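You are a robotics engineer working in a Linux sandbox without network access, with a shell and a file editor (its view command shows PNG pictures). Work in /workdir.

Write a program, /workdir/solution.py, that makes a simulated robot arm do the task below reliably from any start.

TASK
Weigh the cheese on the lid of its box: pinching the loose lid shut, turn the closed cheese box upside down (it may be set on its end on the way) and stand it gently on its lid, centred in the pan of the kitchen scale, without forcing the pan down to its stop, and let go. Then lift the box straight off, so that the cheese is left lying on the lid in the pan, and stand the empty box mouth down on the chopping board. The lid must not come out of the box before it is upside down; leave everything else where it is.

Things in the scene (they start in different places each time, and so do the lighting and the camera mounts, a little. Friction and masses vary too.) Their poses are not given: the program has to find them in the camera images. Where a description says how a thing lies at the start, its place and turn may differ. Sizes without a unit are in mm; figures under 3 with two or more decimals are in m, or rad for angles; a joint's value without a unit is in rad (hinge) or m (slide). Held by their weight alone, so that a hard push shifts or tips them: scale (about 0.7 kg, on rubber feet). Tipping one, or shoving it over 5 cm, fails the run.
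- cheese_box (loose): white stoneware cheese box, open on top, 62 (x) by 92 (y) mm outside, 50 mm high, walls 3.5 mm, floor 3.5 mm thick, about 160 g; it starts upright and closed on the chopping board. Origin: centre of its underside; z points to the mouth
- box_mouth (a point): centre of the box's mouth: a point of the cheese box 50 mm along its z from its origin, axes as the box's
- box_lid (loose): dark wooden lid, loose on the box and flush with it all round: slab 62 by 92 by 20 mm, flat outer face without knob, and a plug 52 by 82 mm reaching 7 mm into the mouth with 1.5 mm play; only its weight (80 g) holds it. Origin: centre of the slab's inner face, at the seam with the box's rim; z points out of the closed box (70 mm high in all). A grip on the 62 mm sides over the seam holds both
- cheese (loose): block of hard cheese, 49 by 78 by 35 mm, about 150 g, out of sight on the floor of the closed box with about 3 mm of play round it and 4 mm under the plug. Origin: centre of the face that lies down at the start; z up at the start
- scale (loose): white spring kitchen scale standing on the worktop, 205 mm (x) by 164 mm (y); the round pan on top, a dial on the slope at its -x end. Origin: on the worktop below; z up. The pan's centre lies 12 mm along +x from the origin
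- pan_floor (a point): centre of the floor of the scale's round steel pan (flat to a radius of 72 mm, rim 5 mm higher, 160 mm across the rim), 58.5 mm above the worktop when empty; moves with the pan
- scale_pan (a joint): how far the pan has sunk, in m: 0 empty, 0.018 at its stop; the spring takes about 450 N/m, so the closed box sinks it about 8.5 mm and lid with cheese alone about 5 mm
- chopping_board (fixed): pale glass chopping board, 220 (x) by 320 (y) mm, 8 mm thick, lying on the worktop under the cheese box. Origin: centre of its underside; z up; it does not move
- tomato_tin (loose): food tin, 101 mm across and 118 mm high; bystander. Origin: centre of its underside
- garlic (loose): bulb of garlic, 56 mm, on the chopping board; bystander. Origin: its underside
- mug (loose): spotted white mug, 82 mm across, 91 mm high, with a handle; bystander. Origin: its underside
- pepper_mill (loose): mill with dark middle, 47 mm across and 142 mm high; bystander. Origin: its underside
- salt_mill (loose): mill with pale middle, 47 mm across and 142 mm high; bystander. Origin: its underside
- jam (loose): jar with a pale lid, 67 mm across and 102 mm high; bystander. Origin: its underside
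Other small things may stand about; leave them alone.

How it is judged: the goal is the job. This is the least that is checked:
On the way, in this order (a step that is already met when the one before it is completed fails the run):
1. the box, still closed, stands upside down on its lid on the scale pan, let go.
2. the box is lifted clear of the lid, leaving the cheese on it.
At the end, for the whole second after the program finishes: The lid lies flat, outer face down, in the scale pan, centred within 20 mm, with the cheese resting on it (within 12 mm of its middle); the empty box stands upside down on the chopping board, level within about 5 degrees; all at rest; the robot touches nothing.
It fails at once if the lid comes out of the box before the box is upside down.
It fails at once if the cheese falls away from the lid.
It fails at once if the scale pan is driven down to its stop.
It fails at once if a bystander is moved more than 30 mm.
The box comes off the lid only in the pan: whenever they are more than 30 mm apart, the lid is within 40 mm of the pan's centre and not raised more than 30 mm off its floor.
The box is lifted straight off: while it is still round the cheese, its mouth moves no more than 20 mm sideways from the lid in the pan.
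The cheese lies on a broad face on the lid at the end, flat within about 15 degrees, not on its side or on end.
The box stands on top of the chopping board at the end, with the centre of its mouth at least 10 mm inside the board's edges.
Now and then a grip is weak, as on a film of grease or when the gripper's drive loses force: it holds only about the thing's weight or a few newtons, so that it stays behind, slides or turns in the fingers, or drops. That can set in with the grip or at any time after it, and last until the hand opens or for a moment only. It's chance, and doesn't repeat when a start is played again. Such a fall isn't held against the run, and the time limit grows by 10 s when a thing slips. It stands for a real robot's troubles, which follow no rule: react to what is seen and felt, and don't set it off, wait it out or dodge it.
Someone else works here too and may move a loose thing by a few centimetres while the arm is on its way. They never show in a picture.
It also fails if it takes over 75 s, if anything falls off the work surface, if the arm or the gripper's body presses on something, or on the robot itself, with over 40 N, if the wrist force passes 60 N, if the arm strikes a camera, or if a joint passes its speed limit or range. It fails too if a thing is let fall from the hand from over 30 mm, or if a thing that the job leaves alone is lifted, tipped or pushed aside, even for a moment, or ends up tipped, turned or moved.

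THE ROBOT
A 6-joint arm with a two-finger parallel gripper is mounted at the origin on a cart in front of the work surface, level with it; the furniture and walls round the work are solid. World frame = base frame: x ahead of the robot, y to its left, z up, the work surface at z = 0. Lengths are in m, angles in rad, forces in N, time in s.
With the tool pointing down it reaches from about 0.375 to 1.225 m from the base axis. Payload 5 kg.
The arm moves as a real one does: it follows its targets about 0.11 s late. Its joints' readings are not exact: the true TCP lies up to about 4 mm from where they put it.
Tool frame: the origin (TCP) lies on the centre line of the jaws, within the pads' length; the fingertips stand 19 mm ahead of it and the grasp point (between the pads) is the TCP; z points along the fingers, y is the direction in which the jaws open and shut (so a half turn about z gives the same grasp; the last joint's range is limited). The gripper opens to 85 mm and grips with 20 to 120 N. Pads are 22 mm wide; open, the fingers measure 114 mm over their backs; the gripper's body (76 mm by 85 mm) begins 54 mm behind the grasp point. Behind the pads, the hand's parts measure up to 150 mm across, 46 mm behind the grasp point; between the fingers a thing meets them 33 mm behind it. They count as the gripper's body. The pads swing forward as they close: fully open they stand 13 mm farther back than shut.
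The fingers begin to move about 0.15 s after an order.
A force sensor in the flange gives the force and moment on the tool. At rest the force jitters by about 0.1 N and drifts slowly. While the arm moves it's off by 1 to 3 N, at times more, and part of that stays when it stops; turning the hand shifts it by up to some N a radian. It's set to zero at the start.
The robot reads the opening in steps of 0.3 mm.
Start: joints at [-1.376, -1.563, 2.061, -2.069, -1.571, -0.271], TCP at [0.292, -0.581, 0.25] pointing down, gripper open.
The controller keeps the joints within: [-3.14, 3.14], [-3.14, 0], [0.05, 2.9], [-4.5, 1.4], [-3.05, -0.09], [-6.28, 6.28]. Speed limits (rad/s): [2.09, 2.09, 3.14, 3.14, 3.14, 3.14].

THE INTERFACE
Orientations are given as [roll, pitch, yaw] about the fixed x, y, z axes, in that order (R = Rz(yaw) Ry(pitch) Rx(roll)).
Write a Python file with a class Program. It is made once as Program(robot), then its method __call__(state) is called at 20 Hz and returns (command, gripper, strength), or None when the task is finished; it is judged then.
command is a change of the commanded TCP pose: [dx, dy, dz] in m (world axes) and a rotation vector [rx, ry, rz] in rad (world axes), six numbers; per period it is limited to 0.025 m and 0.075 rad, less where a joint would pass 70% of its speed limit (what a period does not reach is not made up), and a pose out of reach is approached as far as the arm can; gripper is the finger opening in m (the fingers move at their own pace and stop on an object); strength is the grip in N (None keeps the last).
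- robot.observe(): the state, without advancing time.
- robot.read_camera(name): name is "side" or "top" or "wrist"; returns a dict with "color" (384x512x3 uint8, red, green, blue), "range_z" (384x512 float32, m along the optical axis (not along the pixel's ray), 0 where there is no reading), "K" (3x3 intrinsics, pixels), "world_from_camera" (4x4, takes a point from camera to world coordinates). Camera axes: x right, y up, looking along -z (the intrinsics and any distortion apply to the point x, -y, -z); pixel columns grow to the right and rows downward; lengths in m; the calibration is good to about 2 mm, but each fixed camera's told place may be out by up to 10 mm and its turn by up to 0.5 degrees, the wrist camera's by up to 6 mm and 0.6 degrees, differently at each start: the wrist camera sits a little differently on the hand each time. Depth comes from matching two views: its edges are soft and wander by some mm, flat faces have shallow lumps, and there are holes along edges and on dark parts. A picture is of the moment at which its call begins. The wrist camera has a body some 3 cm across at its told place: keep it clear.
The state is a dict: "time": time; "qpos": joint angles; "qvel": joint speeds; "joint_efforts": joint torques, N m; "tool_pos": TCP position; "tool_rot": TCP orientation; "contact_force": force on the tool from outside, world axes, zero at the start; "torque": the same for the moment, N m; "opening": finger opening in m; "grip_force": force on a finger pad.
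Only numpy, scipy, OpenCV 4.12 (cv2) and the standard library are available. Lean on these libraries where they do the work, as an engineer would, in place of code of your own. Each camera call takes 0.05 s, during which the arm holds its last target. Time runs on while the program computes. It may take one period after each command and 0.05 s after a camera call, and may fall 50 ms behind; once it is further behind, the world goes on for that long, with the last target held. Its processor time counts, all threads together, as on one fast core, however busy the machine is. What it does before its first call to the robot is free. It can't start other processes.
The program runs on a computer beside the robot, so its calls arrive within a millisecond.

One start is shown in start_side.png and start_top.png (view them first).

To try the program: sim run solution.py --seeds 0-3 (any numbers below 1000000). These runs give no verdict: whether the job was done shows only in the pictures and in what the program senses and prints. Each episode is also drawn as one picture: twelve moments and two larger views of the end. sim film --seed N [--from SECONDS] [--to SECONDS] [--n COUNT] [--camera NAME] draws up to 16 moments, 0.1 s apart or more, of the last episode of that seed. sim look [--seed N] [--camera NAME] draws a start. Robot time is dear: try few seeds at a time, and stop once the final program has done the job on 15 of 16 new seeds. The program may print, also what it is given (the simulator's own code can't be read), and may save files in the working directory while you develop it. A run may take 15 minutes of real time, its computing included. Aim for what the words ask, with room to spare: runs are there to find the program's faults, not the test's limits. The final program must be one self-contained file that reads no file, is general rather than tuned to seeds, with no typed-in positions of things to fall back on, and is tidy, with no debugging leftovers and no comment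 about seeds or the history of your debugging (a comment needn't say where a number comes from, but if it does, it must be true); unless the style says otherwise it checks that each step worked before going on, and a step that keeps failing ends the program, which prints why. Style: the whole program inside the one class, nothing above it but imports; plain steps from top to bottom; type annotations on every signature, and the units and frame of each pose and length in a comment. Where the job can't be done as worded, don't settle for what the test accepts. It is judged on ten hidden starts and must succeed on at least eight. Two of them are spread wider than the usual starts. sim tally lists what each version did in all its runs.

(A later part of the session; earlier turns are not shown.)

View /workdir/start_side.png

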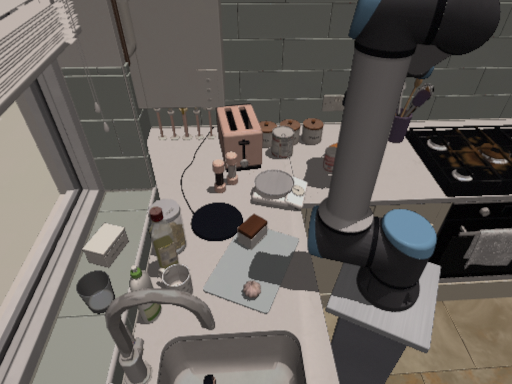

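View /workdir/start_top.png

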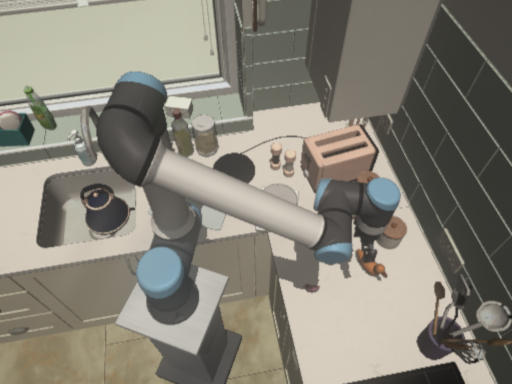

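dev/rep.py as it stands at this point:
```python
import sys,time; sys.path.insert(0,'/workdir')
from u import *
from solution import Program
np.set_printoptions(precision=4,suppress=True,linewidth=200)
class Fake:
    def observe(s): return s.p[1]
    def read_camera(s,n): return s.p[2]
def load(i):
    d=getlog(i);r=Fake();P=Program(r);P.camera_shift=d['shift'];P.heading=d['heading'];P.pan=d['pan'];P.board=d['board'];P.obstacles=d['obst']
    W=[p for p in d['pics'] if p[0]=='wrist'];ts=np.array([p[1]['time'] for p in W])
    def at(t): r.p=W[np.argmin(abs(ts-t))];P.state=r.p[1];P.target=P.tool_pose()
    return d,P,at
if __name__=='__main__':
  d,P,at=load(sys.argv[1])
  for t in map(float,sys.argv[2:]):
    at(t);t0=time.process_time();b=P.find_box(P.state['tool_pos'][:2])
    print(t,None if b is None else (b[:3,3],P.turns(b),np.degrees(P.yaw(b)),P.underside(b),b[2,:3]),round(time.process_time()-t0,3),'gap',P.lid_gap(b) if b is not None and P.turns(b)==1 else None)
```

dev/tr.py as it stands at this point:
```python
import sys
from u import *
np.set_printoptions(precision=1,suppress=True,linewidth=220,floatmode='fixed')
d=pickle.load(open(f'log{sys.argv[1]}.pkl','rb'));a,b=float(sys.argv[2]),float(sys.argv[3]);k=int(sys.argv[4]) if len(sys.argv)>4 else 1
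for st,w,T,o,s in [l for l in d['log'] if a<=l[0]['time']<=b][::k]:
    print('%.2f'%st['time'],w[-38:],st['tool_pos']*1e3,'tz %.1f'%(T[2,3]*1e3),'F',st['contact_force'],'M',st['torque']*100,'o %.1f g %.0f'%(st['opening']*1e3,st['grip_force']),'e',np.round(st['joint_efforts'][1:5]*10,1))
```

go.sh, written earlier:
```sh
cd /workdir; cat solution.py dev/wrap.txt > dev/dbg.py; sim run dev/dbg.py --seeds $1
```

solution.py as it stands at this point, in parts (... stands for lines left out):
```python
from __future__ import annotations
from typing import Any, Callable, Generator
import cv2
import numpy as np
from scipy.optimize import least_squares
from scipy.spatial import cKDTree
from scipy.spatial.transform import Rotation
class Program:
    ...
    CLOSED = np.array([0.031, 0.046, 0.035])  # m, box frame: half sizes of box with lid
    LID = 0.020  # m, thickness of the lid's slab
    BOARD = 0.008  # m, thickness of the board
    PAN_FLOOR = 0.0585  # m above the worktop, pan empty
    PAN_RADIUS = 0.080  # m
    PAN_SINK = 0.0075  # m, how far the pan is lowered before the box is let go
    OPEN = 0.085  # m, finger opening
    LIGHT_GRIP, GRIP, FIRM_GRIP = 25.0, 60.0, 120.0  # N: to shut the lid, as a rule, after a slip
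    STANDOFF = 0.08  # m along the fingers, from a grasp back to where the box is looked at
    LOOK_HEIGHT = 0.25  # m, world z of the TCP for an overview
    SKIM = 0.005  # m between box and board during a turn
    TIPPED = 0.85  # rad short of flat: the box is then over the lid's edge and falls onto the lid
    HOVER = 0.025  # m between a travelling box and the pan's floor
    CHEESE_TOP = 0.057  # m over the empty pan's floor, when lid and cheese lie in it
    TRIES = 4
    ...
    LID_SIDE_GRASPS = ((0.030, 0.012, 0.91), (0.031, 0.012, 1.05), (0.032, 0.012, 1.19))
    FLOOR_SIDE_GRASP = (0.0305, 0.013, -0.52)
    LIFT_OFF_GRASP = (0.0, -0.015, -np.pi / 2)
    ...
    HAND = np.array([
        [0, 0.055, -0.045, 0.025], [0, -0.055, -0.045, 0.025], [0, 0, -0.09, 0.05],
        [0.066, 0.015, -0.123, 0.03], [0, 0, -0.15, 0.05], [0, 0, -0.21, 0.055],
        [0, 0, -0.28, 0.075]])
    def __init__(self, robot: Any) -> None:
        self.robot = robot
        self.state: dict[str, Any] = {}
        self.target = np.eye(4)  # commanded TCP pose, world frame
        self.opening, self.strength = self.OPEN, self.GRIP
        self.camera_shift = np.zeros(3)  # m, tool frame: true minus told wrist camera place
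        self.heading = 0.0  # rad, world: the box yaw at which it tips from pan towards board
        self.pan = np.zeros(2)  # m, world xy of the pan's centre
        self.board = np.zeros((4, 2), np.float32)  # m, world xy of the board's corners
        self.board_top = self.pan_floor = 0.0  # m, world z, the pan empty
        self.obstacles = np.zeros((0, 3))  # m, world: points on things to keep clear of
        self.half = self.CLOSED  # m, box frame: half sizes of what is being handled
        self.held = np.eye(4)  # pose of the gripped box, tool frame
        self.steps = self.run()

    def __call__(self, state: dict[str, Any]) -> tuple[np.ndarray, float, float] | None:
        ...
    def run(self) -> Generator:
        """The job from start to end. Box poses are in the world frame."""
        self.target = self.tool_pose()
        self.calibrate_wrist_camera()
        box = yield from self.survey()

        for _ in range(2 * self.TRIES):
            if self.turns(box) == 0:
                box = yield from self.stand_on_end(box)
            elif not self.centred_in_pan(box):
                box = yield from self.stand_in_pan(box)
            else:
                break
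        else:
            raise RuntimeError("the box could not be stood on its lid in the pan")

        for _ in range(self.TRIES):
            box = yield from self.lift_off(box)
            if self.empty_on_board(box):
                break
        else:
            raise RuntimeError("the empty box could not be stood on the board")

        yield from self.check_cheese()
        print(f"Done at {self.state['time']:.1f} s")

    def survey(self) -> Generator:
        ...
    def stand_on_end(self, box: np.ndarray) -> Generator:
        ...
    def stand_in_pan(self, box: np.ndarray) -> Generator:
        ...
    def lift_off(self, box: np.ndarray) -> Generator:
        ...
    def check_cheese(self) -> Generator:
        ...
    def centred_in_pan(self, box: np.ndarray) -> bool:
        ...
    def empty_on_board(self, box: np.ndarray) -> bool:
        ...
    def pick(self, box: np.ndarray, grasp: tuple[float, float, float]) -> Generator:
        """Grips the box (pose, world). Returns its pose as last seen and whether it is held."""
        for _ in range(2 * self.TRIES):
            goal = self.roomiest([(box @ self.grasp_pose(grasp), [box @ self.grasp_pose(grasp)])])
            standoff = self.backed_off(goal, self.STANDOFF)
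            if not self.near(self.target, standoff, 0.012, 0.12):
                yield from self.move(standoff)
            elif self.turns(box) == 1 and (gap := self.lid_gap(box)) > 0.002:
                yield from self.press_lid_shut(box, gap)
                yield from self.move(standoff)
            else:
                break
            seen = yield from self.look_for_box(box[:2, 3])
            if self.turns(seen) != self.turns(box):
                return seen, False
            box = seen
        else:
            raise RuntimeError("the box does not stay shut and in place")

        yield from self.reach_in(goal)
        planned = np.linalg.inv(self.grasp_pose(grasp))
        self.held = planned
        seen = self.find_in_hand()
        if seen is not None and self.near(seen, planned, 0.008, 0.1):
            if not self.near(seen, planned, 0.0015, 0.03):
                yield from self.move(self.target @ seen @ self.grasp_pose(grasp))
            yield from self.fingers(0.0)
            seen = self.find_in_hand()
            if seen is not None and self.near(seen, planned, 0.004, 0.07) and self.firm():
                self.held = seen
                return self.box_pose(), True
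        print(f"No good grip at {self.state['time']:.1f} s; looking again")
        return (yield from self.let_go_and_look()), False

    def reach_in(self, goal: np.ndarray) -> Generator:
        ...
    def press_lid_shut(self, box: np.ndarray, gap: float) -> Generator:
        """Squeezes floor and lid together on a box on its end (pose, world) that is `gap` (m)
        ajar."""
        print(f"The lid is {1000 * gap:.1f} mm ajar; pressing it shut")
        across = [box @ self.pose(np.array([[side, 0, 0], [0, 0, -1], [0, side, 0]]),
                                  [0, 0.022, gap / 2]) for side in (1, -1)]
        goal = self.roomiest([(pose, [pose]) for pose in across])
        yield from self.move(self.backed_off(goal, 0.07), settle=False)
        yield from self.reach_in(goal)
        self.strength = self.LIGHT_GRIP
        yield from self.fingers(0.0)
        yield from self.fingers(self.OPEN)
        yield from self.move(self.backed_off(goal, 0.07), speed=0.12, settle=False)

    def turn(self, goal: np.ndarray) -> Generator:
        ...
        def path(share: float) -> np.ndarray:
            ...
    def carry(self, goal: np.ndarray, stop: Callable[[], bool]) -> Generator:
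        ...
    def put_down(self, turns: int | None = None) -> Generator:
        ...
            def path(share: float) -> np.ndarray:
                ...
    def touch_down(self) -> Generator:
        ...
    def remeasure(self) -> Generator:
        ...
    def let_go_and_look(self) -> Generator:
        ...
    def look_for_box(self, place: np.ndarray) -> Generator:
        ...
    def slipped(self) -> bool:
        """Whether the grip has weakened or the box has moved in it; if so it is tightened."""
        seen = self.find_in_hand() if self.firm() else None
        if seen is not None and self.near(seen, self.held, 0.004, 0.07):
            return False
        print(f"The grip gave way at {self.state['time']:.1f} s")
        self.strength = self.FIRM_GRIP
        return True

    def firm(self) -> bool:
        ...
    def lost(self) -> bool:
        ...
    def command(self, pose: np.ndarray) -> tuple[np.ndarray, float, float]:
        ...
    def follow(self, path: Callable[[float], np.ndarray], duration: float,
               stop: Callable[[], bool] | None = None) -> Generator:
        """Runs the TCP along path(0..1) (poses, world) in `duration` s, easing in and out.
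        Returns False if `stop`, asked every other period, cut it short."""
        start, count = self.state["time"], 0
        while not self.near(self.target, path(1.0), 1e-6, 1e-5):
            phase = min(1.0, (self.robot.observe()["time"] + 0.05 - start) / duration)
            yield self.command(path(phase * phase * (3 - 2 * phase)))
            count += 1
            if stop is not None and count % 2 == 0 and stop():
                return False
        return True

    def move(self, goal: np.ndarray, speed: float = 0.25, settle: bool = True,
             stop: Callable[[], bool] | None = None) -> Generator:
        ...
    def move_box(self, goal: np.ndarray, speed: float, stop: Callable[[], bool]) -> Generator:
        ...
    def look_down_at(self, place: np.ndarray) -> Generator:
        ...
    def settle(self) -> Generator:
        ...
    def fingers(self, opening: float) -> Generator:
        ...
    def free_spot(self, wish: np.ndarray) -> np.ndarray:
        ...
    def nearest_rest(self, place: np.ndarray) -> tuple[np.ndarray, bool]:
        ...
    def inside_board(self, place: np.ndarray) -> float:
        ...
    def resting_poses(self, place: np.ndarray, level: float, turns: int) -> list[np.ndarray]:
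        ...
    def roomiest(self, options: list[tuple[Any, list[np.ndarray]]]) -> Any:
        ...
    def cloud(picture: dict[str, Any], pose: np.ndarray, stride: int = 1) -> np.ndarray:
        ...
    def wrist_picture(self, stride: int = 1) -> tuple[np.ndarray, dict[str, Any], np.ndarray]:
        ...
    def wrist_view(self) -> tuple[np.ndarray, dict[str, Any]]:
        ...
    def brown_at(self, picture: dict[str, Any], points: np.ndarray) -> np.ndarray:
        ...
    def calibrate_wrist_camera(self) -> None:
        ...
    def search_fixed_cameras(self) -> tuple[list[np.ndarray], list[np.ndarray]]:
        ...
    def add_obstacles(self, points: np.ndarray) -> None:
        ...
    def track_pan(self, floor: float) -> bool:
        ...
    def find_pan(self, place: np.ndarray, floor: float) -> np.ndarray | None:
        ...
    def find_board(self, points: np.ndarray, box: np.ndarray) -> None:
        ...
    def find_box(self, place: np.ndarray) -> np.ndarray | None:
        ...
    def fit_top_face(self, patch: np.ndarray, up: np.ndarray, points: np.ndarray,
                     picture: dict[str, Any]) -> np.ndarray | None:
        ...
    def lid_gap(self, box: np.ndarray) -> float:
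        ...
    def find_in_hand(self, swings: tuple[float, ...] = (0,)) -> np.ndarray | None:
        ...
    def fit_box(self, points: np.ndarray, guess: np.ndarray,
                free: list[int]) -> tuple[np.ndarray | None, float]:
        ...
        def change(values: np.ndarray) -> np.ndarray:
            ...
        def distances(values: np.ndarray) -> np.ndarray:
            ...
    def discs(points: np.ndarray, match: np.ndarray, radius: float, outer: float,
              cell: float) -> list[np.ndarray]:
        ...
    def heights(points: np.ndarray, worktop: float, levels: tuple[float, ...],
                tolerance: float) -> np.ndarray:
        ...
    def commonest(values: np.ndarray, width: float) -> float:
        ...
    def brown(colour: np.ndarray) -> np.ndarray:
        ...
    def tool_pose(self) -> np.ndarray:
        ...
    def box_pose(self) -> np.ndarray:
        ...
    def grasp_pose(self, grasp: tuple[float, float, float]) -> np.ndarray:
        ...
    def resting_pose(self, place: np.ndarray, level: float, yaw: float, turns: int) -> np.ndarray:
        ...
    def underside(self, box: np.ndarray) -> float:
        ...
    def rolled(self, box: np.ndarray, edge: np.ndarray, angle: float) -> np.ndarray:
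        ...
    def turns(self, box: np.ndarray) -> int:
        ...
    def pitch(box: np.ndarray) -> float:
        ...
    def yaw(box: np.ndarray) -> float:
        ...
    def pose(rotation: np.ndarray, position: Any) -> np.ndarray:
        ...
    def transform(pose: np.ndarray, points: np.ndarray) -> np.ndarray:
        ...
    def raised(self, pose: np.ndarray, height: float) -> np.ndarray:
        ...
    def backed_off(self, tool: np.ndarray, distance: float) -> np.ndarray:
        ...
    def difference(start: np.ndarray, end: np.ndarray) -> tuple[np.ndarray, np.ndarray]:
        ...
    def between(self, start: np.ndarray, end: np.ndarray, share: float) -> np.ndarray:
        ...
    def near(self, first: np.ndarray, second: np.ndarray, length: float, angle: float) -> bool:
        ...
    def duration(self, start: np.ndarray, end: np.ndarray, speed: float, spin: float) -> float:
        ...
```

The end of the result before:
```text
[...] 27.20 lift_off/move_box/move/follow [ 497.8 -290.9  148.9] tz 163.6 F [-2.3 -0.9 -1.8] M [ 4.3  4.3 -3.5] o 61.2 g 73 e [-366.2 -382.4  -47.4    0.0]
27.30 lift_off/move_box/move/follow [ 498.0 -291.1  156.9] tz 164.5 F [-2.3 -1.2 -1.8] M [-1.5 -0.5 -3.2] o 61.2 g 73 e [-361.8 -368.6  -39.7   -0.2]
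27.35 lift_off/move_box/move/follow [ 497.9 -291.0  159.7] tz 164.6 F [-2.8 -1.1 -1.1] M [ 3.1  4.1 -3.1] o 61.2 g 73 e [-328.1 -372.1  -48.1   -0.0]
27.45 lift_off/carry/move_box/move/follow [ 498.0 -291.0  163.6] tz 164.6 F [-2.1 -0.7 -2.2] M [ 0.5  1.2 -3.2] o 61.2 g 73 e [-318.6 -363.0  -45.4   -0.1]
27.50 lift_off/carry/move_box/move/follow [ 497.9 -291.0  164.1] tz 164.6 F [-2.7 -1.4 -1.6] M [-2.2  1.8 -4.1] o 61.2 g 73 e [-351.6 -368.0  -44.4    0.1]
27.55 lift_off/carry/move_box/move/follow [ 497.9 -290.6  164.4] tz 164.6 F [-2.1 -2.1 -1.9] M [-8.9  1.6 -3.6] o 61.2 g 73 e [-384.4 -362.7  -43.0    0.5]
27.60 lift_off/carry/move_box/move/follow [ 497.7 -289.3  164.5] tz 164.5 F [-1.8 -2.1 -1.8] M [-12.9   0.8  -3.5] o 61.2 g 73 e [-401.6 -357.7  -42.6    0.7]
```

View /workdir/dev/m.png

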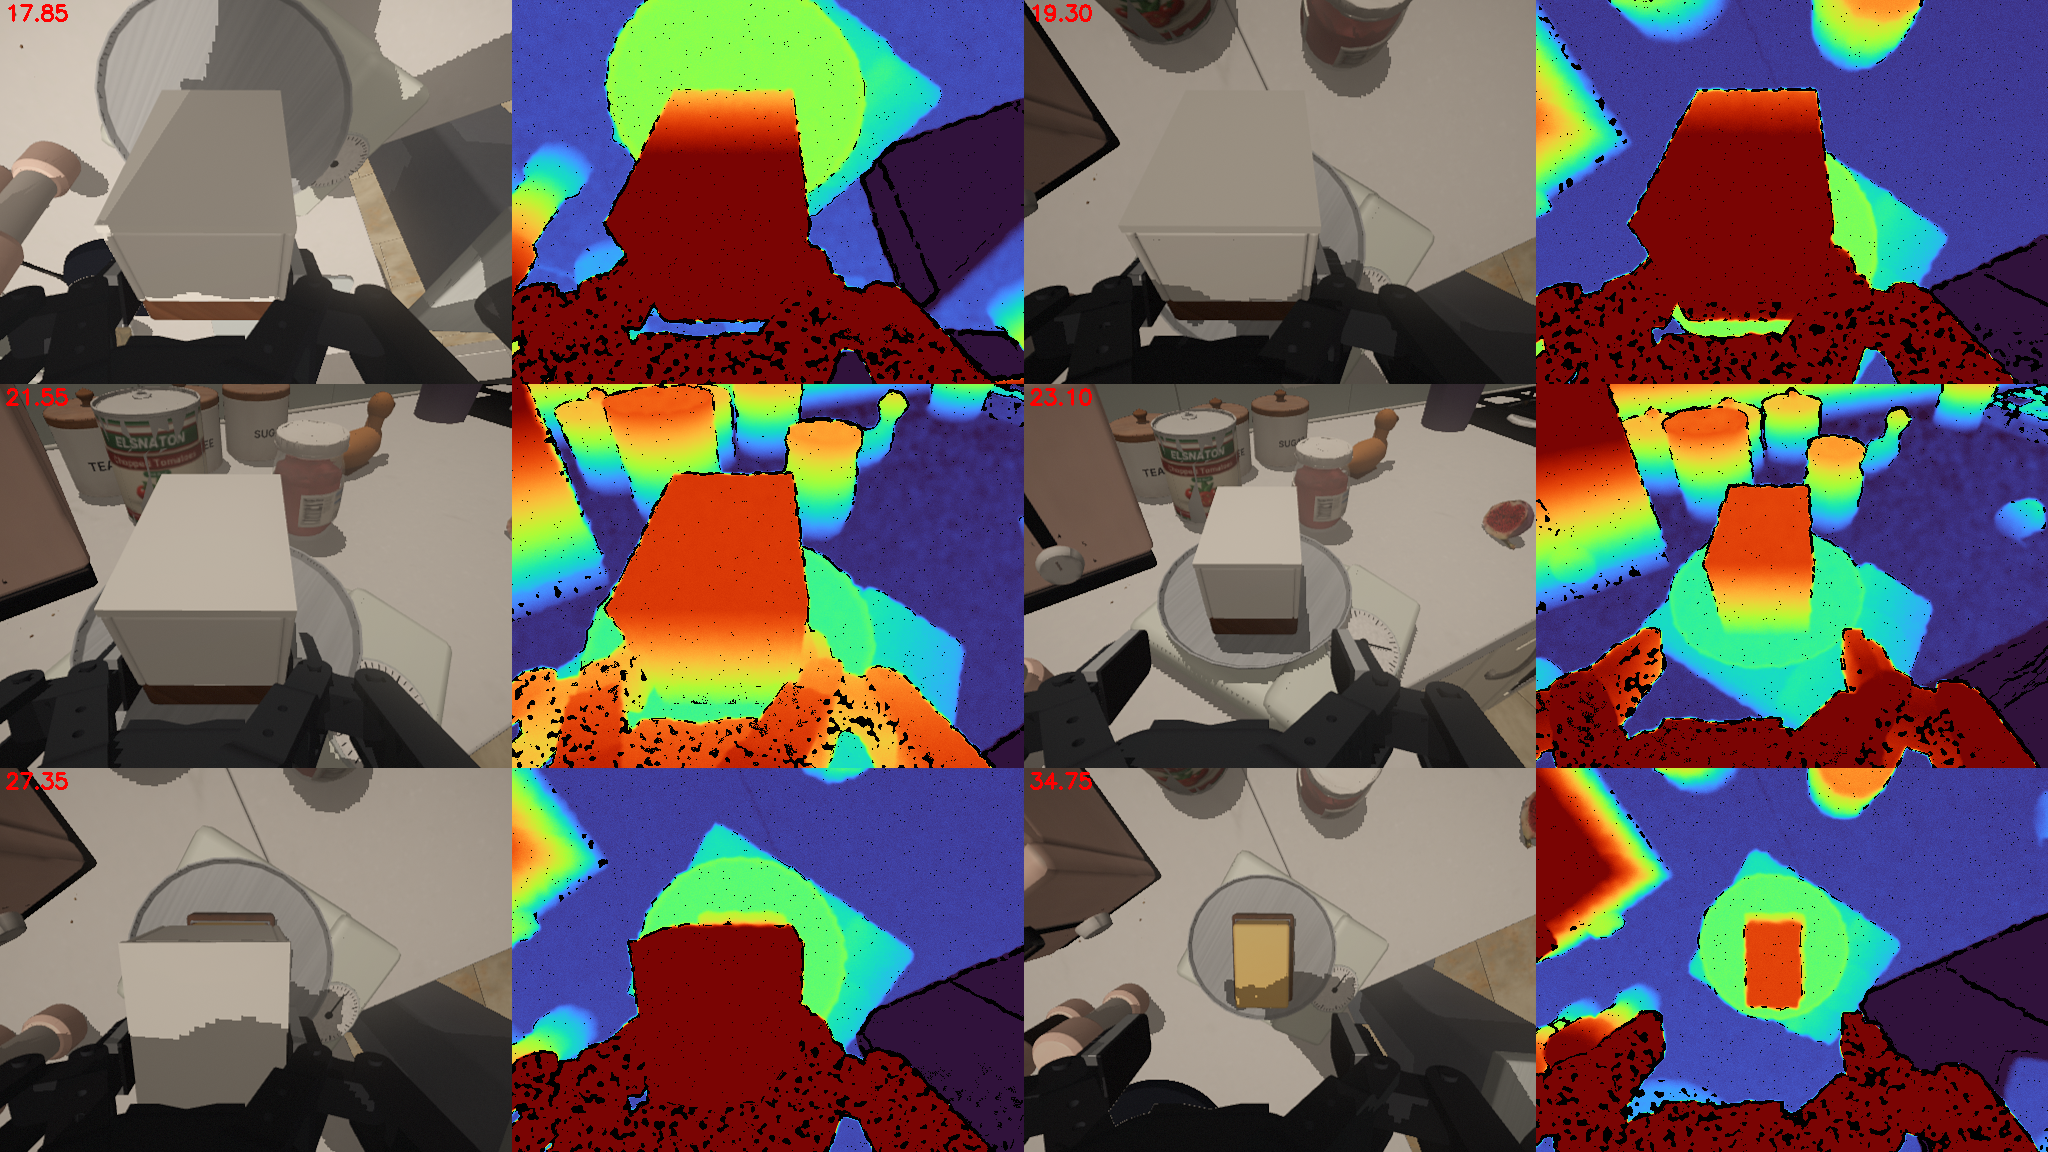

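```bash
cd /workdir/dev; cat > pan.py <<'E'
from rep import *
for i in sys.argv[1:]:
  d,P,at=load(i);o=[]
  for n,st,c in d['pics']:
    if n!='wrist' or np.linalg.norm(st['tool_pos'][:2]-P.pan)>.12: continue
    at(st['time']);p=P.wrist_view()[0].reshape(-1,3);k=(np.linalg.norm(p[:,:2]-P.pan,axis=1)<.068)&(p[:,2]<.066)
    if k.sum()>300:o.append('%.2f:%.1f'%(st['time'],1e3*P.commonest(p[k,2],.002)))
  print(i,' '.join(o))
E
python3 pan.py 2 3; python3 tr.py 2 25.5 26.3
```

```text
2 1.70:58.2 1.75:58.3 16.65:58.7 16.80:58.7 16.95:58.8 17.25:58.9 17.40:58.8 17.55:58.7 17.70:58.4 17.85:58.1 18.00:57.8 18.15:57.5 18.30:57.4 18.70:58.0 20.95:49.7 22.45:48.2 22.50:48.2 23.95:49.4 25.30:49.2 25.80:49.1 25.95:49.7 26.10:51.5 26.25:51.9 26.40:52.1 26.55:52.1 26.70:52.2 33.50:52.5
3 1.45:59.4 1.50:59.4 17.15:59.3 17.30:59.4 17.45:59.5 17.60:59.6 17.85:59.6 18.00:59.6 18.15:59.4 18.30:59.2 18.45:59.0 18.60:58.9 18.75:58.7 18.90:58.5 19.30:58.6 21.55:50.6 23.05:48.7 23.10:48.6 24.55:50.4 25.95:49.9 26.45:49.9 26.60:50.5 26.75:52.6 26.90:53.3 27.05:53.4 27.20:53.6 27.35:53.6 34.75:54.1
25.50 lift_off/pick/fingers [ 523.8 -215.0   99.7] tz 99.7 F [ 2.9 -0.6  0.2] M [-2.8 -9.9 -0.4] o 84.9 g 0 e [-381.6 -327.0  -41.2   -0.1]
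25.55 lift_off/pick/fingers [ 523.8 -215.0   99.7] tz 99.7 F [ 2.8 -1.4  0.3] M [-3.5 -9.2 -0.6] o 79.4 g 0 e [-381.5 -327.0  -41.3   -0.0]
25.60 lift_off/pick/fingers [ 523.8 -215.0   99.7] tz 99.7 F [ 2.8 -1.2  0.3] M [-3.6 -8.8 -0.7] o 72.9 g 0 e [-381.7 -327.2  -41.3   -0.1]
25.65 lift_off/pick/fingers [ 523.8 -215.0   99.7] tz 99.7 F [ 3.1 -1.0  0.4] M [-2.8 -9.7 -0.7] o 65.8 g 0 e [-381.6 -327.2  -41.3   -0.1]
25.70 lift_off/pick/fingers [ 523.9 -215.1   99.9] tz 99.7 F [ 3.0 -1.1  3.2] M [ 5.5 -5.9 -1.2] o 61.2 g 65 e [-289.9 -265.7  -30.9   -0.3]
25.75 lift_off/pick/fingers [ 524.0 -215.1  100.0] tz 99.7 F [ 2.8 -1.0  4.2] M [ 4.8 -5.4 -0.5] o 61.2 g 65 e [-363.8 -309.5  -37.6   -0.6]
25.80 lift_off/move_box/move/follow [ 524.0 -215.1  100.0] tz 101.9 F [ 2.5 -0.9  3.9] M [ 4.9 -6.1 -0.4] o 61.2 g 65 e [-362.8 -310.4  -37.7   -0.5]
25.90 lift_off/move_box/move/follow [ 523.9 -215.1  100.0] tz 104.3 F [ 3.3 -1.0 -0.0] M [ -6.6 -18.3  -0.6] o 61.2 g 65 e [-420.7 -325.1  -34.9   -0.8]
25.95 lift_off/move_box/move/follow [ 523.7 -214.9  100.6] tz 111.5 F [ 3.2 -0.8 -1.4] M [-3.1 -8.5 -0.2] o 61.2 g 65 e [-441.6 -352.9  -39.8   -0.0]
26.05 lift_off/move_box/move/follow [ 523.7 -214.9  103.5] tz 115.9 F [ 2.9 -1.4 -2.7] M [ -6.1 -12.2  -0.6] o 61.2 g 65 e [-508.2 -366.5  -31.2   -0.2]
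26.10 lift_off/move_box/move/follow [ 523.5 -214.8  106.5] tz 125.8 F [ 3.1 -1.6 -1.6] M [-9.1 -8.3 -0.8] o 61.2 g 65 e [-446.0 -365.7  -40.9    0.5]
26.20 lift_off/move_box/move/follow [ 523.8 -215.0  114.0] tz 131.0 F [ 2.5 -1.9 -4.2] M [ -7.3 -11.4  -0.2] o 61.2 g 65 e [-499.0 -372.5  -28.8   -0.2]
26.25 lift_off/move_box/move/follow [ 523.5 -214.8  118.6] tz 141.4 F [ 2.8 -1.3 -2.2] M [-1.5 -6.1 -0.7] o 61.2 g 65 e [-418.3 -376.1  -43.8   -0.0]
```

```bash
cd /workdir; python3 - <<'E'
s=open('solution.py').read()
def rep(a,b):
    global s
    assert a in s,a
    s=s.replace(a,b)
def block(a,b,new):
    global s
    i=s.index(a);j=s.index(b,i);s=s[:i]+new+s[j:]
rep('''            if self.turns(box) == 0:
                box = yield from self.stand_on_end(box)
''','''            if self.turns(box) == 2:
                box = yield from self.approach(box, self.LIFT_OFF_GRASP)
            if self.turns(box) == 0:
                box = yield from self.stand_on_end(box)
''')
block("    def pick(","        yield from self.reach_in(goal)\n        planned",'''    def approach(self, box: np.ndarray, grasp: tuple[float, float, float]) -> Generator:
        """Lines the hand up a little way off the box (pose, world), with the lid shut. Returns
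        the box pose (world) as seen from there."""
        turns = self.turns(box)
        for _ in range(2 * self.TRIES):
            goal = box @ self.grasp_pose(grasp)
            standoff = self.backed_off(goal, self.STANDOFF)
            if self.turns(box) != turns:
                return box
            if self.near(self.target, standoff, 0.012, 0.12):
                if turns != 1 or (gap := self.lid_gap(box)) < 0.002:
                    return box
                yield from self.press_lid_shut(box, gap)
            yield from self.move(self.roomiest([(standoff, [standoff, goal])]))
            box = yield from self.look_for_box(box[:2, 3])
        raise RuntimeError("the box does not stay shut and in place")

    def pick(self, box: np.ndarray, grasp: tuple[float, float, float]) -> Generator:
        """Grips the box (pose, world). Returns its pose as last seen and whether it is held."""
        turns = self.turns(box)
        box = yield from self.approach(box, grasp)
        if self.turns(box) != turns:
            return box, False
''')
rep("        yield from self.reach_in(goal)\n        planned","        yield from self.reach_in(box @ self.grasp_pose(grasp))\n        planned")
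rep('''asked every other period, cut it short."""
        start, count = self.state["time"], 0''','''asked every period, cut it short."""
        start = self.robot.observe()["time"]''')
rep('''            count += 1
            if stop is not None and count % 2 == 0 and stop():''','''            if stop is not None and stop():''')
block("        seen = self.find_in_hand() if self.firm()","        print(f\"The grip gave",'''        if self.firm():
            if self.state["time"] < self.watched + 0.14:
                return False
            self.watched = self.state["time"]
            seen = self.find_in_hand()
            if seen is not None and self.near(seen, self.held, 0.004, 0.07):
                return False
''')
rep("        self.steps = self.run()","        self.watched = 0.0  # s, when the camera last checked the grip\n        self.steps = self.run()")
open('solution.py','w').write(s)
E
sh dev/go.sh 2-9 > dev/o.txt; grep -v "hand (array(\[ *-\?0\.[0-9 ]*, *-\?0\. *, *-\?[01]\.[0-9 ]*\])" dev/o.txt
```

```text
seed 2: ran (36.26 s, 0.11 s of it while the program computed)
  peaks (forces smoothed over 0.04 s; joint_speed as a share of its limit): {'wrist_N': 13.23, 'joint_speed': 0.51}; upsets: ['scale was moved 19 mm at 17.5 s']
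  printed:
    2.0 pan [ 0.4872 -0.1889]
    3.4 box ([0.4545, 0.0595, 0.0417], 0, 158.1, 'under 0.0067', [0.0, 0.0, 1.0])
    4.7 box ([0.4565, 0.0598, 0.0438], 0, 158.8, 'under 0.0088', [0.0, 0.0, 1.0])
    12.0 box ([0.4321, 0.0786, 0.0532], 1, -172.9, 'under 0.0072', [0.0, 1.0, 0.0])
    13.9 box ([0.4337, 0.0798, 0.0545], 1, -173.4, 'under 0.0085', [0.0, 1.0, 0.0])
    13.9 gap 0.2
    18.2 pan [ 0.5044 -0.199 ]
    23.5 box ([0.5045, -0.1987, 0.0837], 2, -172.9, 'under 0.0487', [0.0, 0.0, -1.0])
    25.1 box ([0.5044, -0.1971, 0.085], 2, -173.7, 'under 0.0500', [0.0, 0.0, -1.0])
    25.1 pan [ 0.5042 -0.1999]
    32.9 box ([0.4339, 0.0779, 0.0323], 2, -173.4, 'under 0.0073', [-0.0, 0.0, -1.0])
    Done at 34.8 s
    log 7
seed 3: ran (36.28 s, 0.07 s of it while the program computed)
  peaks (forces smoothed over 0.04 s; joint_speed as a share of its limit): {'wrist_N': 12.0, 'joint_speed': 0.56}; upsets: ['scale was moved 25 mm at 1.1 s']
  printed:
    1.9 pan [ 0.4886 -0.1781]
    3.4 box ([0.4278, 0.0389, 0.0434], 0, 167.2, 'under 0.0084', [0.0, 0.0, 1.0])
    4.7 box ([0.4297, 0.0375, 0.0444], 0, 166.5, 'under 0.0094', [0.0, 0.0, 1.0])
    6.1 hand (array([1. , 0. , 0.6]), 0.1) open 0.0849 grip 0 pitch 0 under 0.0083
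    12.4 box ([0.4387, 0.0239, 0.0527], 1, -164.9, 'under 0.0067', [0.0, 1.0, 0.0])
    14.4 box ([0.4399, 0.025, 0.0549], 1, -165.0, 'under 0.0089', [0.0, 1.0, 0.0])
    14.4 gap 0.0
    18.3 pan [ 0.4869 -0.1801]
    23.6 box ([0.4875, -0.1785, 0.0831], 2, -164.7, 'under 0.0481', [-0.0, 0.0, -1.0])
    25.1 box ([0.486, -0.1771, 0.0853], 2, -164.2, 'under 0.0503', [-0.0, 0.0, -1.0])
    25.1 pan [ 0.4886 -0.1822]
    26.6 hand (array([1.1, 0. , 0.5]), -0.3) open 0.0849 grip 0 pitch 180 under 0.0496
    27.1 hand (array([1. , 0. , 0.8]), -0.3) open 0.0612 grip 65 pitch 180 under 0.0492
    33.0 box ([0.44, 0.0236, 0.0329], 2, -165.5, 'under 0.0079', [-0.0, 0.0, -1.0])
    Done at 34.9 s
    log 4
seed 4: ran (36.76 s, 0.11 s of it while the program computed)
  peaks (forces smoothed over 0.04 s; joint_speed as a share of its limit): {'wrist_N': 13.0, 'joint_speed': 0.54}
  printed:
    1.9 pan [ 0.5745 -0.2196]
    3.4 box ([0.4941, 0.0473, 0.0426], 0, 167.0, 'under 0.0076', [0.0, 0.0, 1.0])
    4.7 box ([0.4974, 0.0459, 0.0438], 0, 167.1, 'under 0.0088', [0.0, 0.0, 1.0])
    12.3 box ([0.46, 0.0226, 0.0524], 1, -165.1, 'under 0.0064', [0.0, 1.0, 0.0])
    14.3 box ([0.4606, 0.0245, 0.0545], 1, -165.0, 'under 0.0085', [0.0, 1.0, 0.0])
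    14.3 gap -2.0
    18.6 pan [ 0.5756 -0.2221]
    23.8 box ([0.5755, -0.2209, 0.0834], 2, -165.0, 'under 0.0484', [0.0, 0.0, -1.0])
    25.4 box ([0.5731, -0.2196, 0.0853], 2, -164.6, 'under 0.0503', [0.0, 0.0, -1.0])
    25.4 pan [ 0.5767 -0.2206]
    26.9 hand (array([1. , 0. , 0.3]), -0.1) open 0.0849 grip 0 pitch 180 under 0.0499
    33.4 box ([0.4601, 0.0225, 0.0323], 2, -165.5, 'under 0.0073', [-0.0, 0.0, -1.0])
    Done at 35.3 s
    log 5
seed 5: ran (37.94 s, 0.09 s of it while the program computed)
  peaks (forces smoothed over 0.04 s; joint_speed as a share of its limit): {'wrist_N': 12.21, 'joint_speed': 0.64}
  printed:
    1.6 pan [ 0.4976 -0.3495]
    3.4 box ([0.4497, 0.0556, 0.0419], 0, 159.6, 'under 0.0069', [0.0, 0.0, 1.0])
    4.7 box ([0.4527, 0.0553, 0.0441], 0, 159.5, 'under 0.0091', [0.0, 0.0, 1.0])
    12.2 box ([0.4618, 0.0432, 0.0526], 1, -174.2, 'under 0.0066', [0.0, 1.0, 0.0])
    14.2 box ([0.4618, 0.0445, 0.0549], 1, -173.7, 'under 0.0089', [0.0, 1.0, 0.0])
    14.2 gap -0.2
    18.6 hand (array([0.3, 0. , 2.4]), -2.4) open 0.0612 grip 69 pitch 88 under 0.0788
    18.7 hand (array([0.3, 0. , 2.3]), -2.4) open 0.0612 grip 69 pitch 88 under 0.0789
    18.9 hand (array([0.3, 0. , 2.3]), -2.4) open 0.0612 grip 69 pitch 88 under 0.0788
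    19.1 pan [ 0.4929 -0.3489]
    19.1 hand (array([0.3, 0. , 2.4]), -2.3) open 0.0612 grip 69 pitch 88 under 0.0790
    19.3 hand (array([0.3, 0. , 2.4]), -2.3) open 0.0612 grip 69 pitch 91 under 0.0798
    19.4 hand (array([0.3, 0. , 2.4]), -2.4) open 0.0612 grip 69 pitch 97 under 0.0765
    19.6 hand (array([0.3, 0. , 2.5]), -2.4) open 0.0612 grip 69 pitch 105 under 0.0722
    19.8 hand (array([0.3, 0. , 2.4]), -2.4) open 0.0612 grip 69 pitch 114 under 0.0680
    19.9 hand (array([0.3, 0. , 2.4]), -2.3) open 0.0612 grip 69 pitch 121 under 0.0640
    20.1 hand (array([0.2, 0. , 2.4]), -2.4) open 0.0612 grip 69 pitch 127 under 0.0612
    20.2 hand (array([0.3, 0. , 2.4]), -2.4) open 0.0612 grip 69 pitch 129 under 0.0600
    20.6 hand (array([0.2, 0. , 2.4]), -2.4) open 0.0612 grip 69 pitch 129 under 0.0600
    24.3 box ([0.4924, -0.3484, 0.0828], 2, -173.3, 'under 0.0478', [0.0, 0.0, -1.0])
    25.9 box ([0.4925, -0.3464, 0.085], 2, -173.6, 'under 0.0500', [0.0, 0.0, -1.0])
    25.9 pan [ 0.4979 -0.3525]
    34.4 box ([0.4613, 0.0431, 0.0324], 2, -174.7, 'under 0.0074', [0.0, 0.0, -1.0])
    Done at 36.5 s
    log 6
seed 6: ran (36.55 s)
  peaks (forces smoothed over 0.04 s; joint_speed as a share of its limit): {'wrist_N': 12.58, 'joint_speed': 0.5}
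  printed:
    1.9 pan [ 0.5493 -0.2217]
    3.4 box ([0.4869, 0.0511, 0.0431], 0, 171.0, 'under 0.0081', [0.0, 0.0, 1.0])
    4.6 box ([0.4883, 0.05, 0.0443], 0, 172.2, 'under 0.0093', [0.0, 0.0, 1.0])
    12.2 box ([0.4419, 0.0207, 0.0529], 1, -169.2, 'under 0.0069', [0.0, 1.0, 0.0])
    14.2 box ([0.4424, 0.0219, 0.0549], 1, -169.0, 'under 0.0089', [0.0, 1.0, 0.0])
    14.2 gap -0.2
    18.4 pan [ 0.5488 -0.223 ]
    23.6 box ([0.5483, -0.222, 0.0832], 2, -168.7, 'under 0.0482', [-0.0, 0.0, -1.0])
    25.2 box ([0.548, -0.2201, 0.0853], 2, -169.4, 'under 0.0503', [0.0, 0.0, -1.0])
    25.2 pan [ 0.5486 -0.2242]
    26.8 hand (array([1.2, 0. , 0.3]), -0.2) open 0.0849 grip 0 pitch 180 under 0.0498
    27.2 hand (array([1.2, 0. , 0.5]), -0.3) open 0.0612 grip 65 pitch 180 under 0.0495
    33.3 box ([0.443, 0.0205, 0.0327], 2, -169.0, 'under 0.0077', [0.0, 0.0, -1.0])
    Done at 35.2 s
    log 9
seed 7: ran (36.7 s, 0.05 s of it while the program computed)
  peaks (forces smoothed over 0.04 s; joint_speed as a share of its limit): {'wrist_N': 12.91, 'joint_speed': 0.64}
  printed:
    2.0 pan [ 0.565  -0.2104]
    3.5 box ([0.4377, 0.1036, 0.0421], 0, -168.7, 'under 0.0071', [0.0, 0.0, 1.0])
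    4.8 box ([0.4396, 0.103, 0.0446], 0, -169.6, 'under 0.0096', [0.0, 0.0, 1.0])
    6.2 hand (array([ 1.1,  0. , -0.2]), -0.3) open 0.0849 grip 0 pitch -0 under 0.0088
    6.7 hand (array([1. , 0. , 0.3]), -0.3) open 0.0615 grip 64 pitch -0 under 0.0086
    12.2 box ([0.4343, 0.0604, 0.0521], 1, -158.7, 'under 0.0061', [0.0, 1.0, 0.0])
    14.2 box ([0.4347, 0.0618, 0.0548], 1, -158.5, 'under 0.0088', [0.0, 1.0, 0.0])
    14.2 gap 0.0
    18.6 pan [ 0.5681 -0.2125]
    23.8 box ([0.5673, -0.2118, 0.0827], 2, -158.2, 'under 0.0477', [0.0, 0.0, -1.0])
    25.4 box ([0.5666, -0.2101, 0.0852], 2, -157.8, 'under 0.0502', [0.0, 0.0, -1.0])
    25.4 pan [ 0.5671 -0.2134]
    26.9 hand (array([ 1.,  0., -0.]), -0.3) open 0.0849 grip 0 pitch 180 under 0.0500
    33.4 box ([0.4346, 0.0605, 0.0325], 2, -158.7, 'under 0.0075', [0.0, 0.0, -1.0])
    Done at 35.3 s
    log 10
seed 8: ran (36.15 s)
  peaks (forces smoothed over 0.04 s; joint_speed as a share of its limit): {'wrist_N': 12.76, 'joint_speed': 0.5}; upsets: ['scale was moved 16 mm at 17.5 s']
  printed:
    1.8 pan [ 0.5246 -0.2541]
    3.3 box ([0.4774, 0.068, 0.0412], 0, 176.0, 'under 0.0062', [0.0, 0.0, 1.0])
    4.5 box ([0.4797, 0.0682, 0.0439], 0, 177.4, 'under 0.0089', [0.0, 0.0, 1.0])
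    11.8 box ([0.442, 0.0499, 0.0525], 1, -174.1, 'under 0.0065', [0.0, 1.0, 0.0])
    13.8 box ([0.4428, 0.0519, 0.0544], 1, -173.7, 'under 0.0084', [0.0, 1.0, 0.0])
    13.8 gap 0.0
    18.2 pan [ 0.5338 -0.2442]
    23.5 box ([0.5333, -0.2439, 0.0829], 2, -174.5, 'under 0.0479', [0.0, 0.0, -1.0])
    25.1 box ([0.5319, -0.2417, 0.0845], 2, -174.0, 'under 0.0495', [-0.0, 0.0, -1.0])
    25.1 pan [ 0.5331 -0.2446]
    26.5 hand (array([ 1. ,  0. , -0.4]), -0.3) open 0.0849 grip 0 pitch 180 under 0.0497
    32.9 box ([0.442, 0.0499, 0.032], 2, -173.7, 'under 0.0070', [0.0, 0.0, -1.0])
    Done at 34.8 s
    log 11
seed 9: ran (15.66 s, 0.06 s of it while the program computed)
  peaks (forces smoothed over 0.04 s; joint_speed as a share of its limit): {'wrist_N': 9.02, 'joint_speed': 0.48}
  printed:
    1.9 pan [ 0.5233 -0.2624]
    3.4 box ([0.4892, 0.0804, 0.0421], 0, -161.4, 'under 0.0071', [0.0, 0.0, 1.0])
    4.7 box ([0.4911, 0.0804, 0.0437], 0, -160.8, 'under 0.0087', [0.0, 0.0, 1.0])
    12.1 box None
    14.0 box None
    14.1 box None
    14.2 box None
    Stopped at 14.3 s: the box is lost, or lies in a way that it cannot be gripped
    log 8
seed 2 drawn, picture: /workdir/pics/film_20_2.png
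seed 3 drawn, picture: /workdir/pics/film_20_3.png
seed 4 drawn, picture: /workdir/pics/film_20_4.png
seed 5 drawn, picture: /workdir/pics/film_20_5.png
seed 6 drawn, picture: /workdir/pics/film_20_6.png
seed 7 drawn, picture: /workdir/pics/film_20_7.png
seed 8 drawn, picture: /workdir/pics/film_20_8.png
seed 9 drawn, picture: /workdir/pics/film_20_9.png
8 run
```

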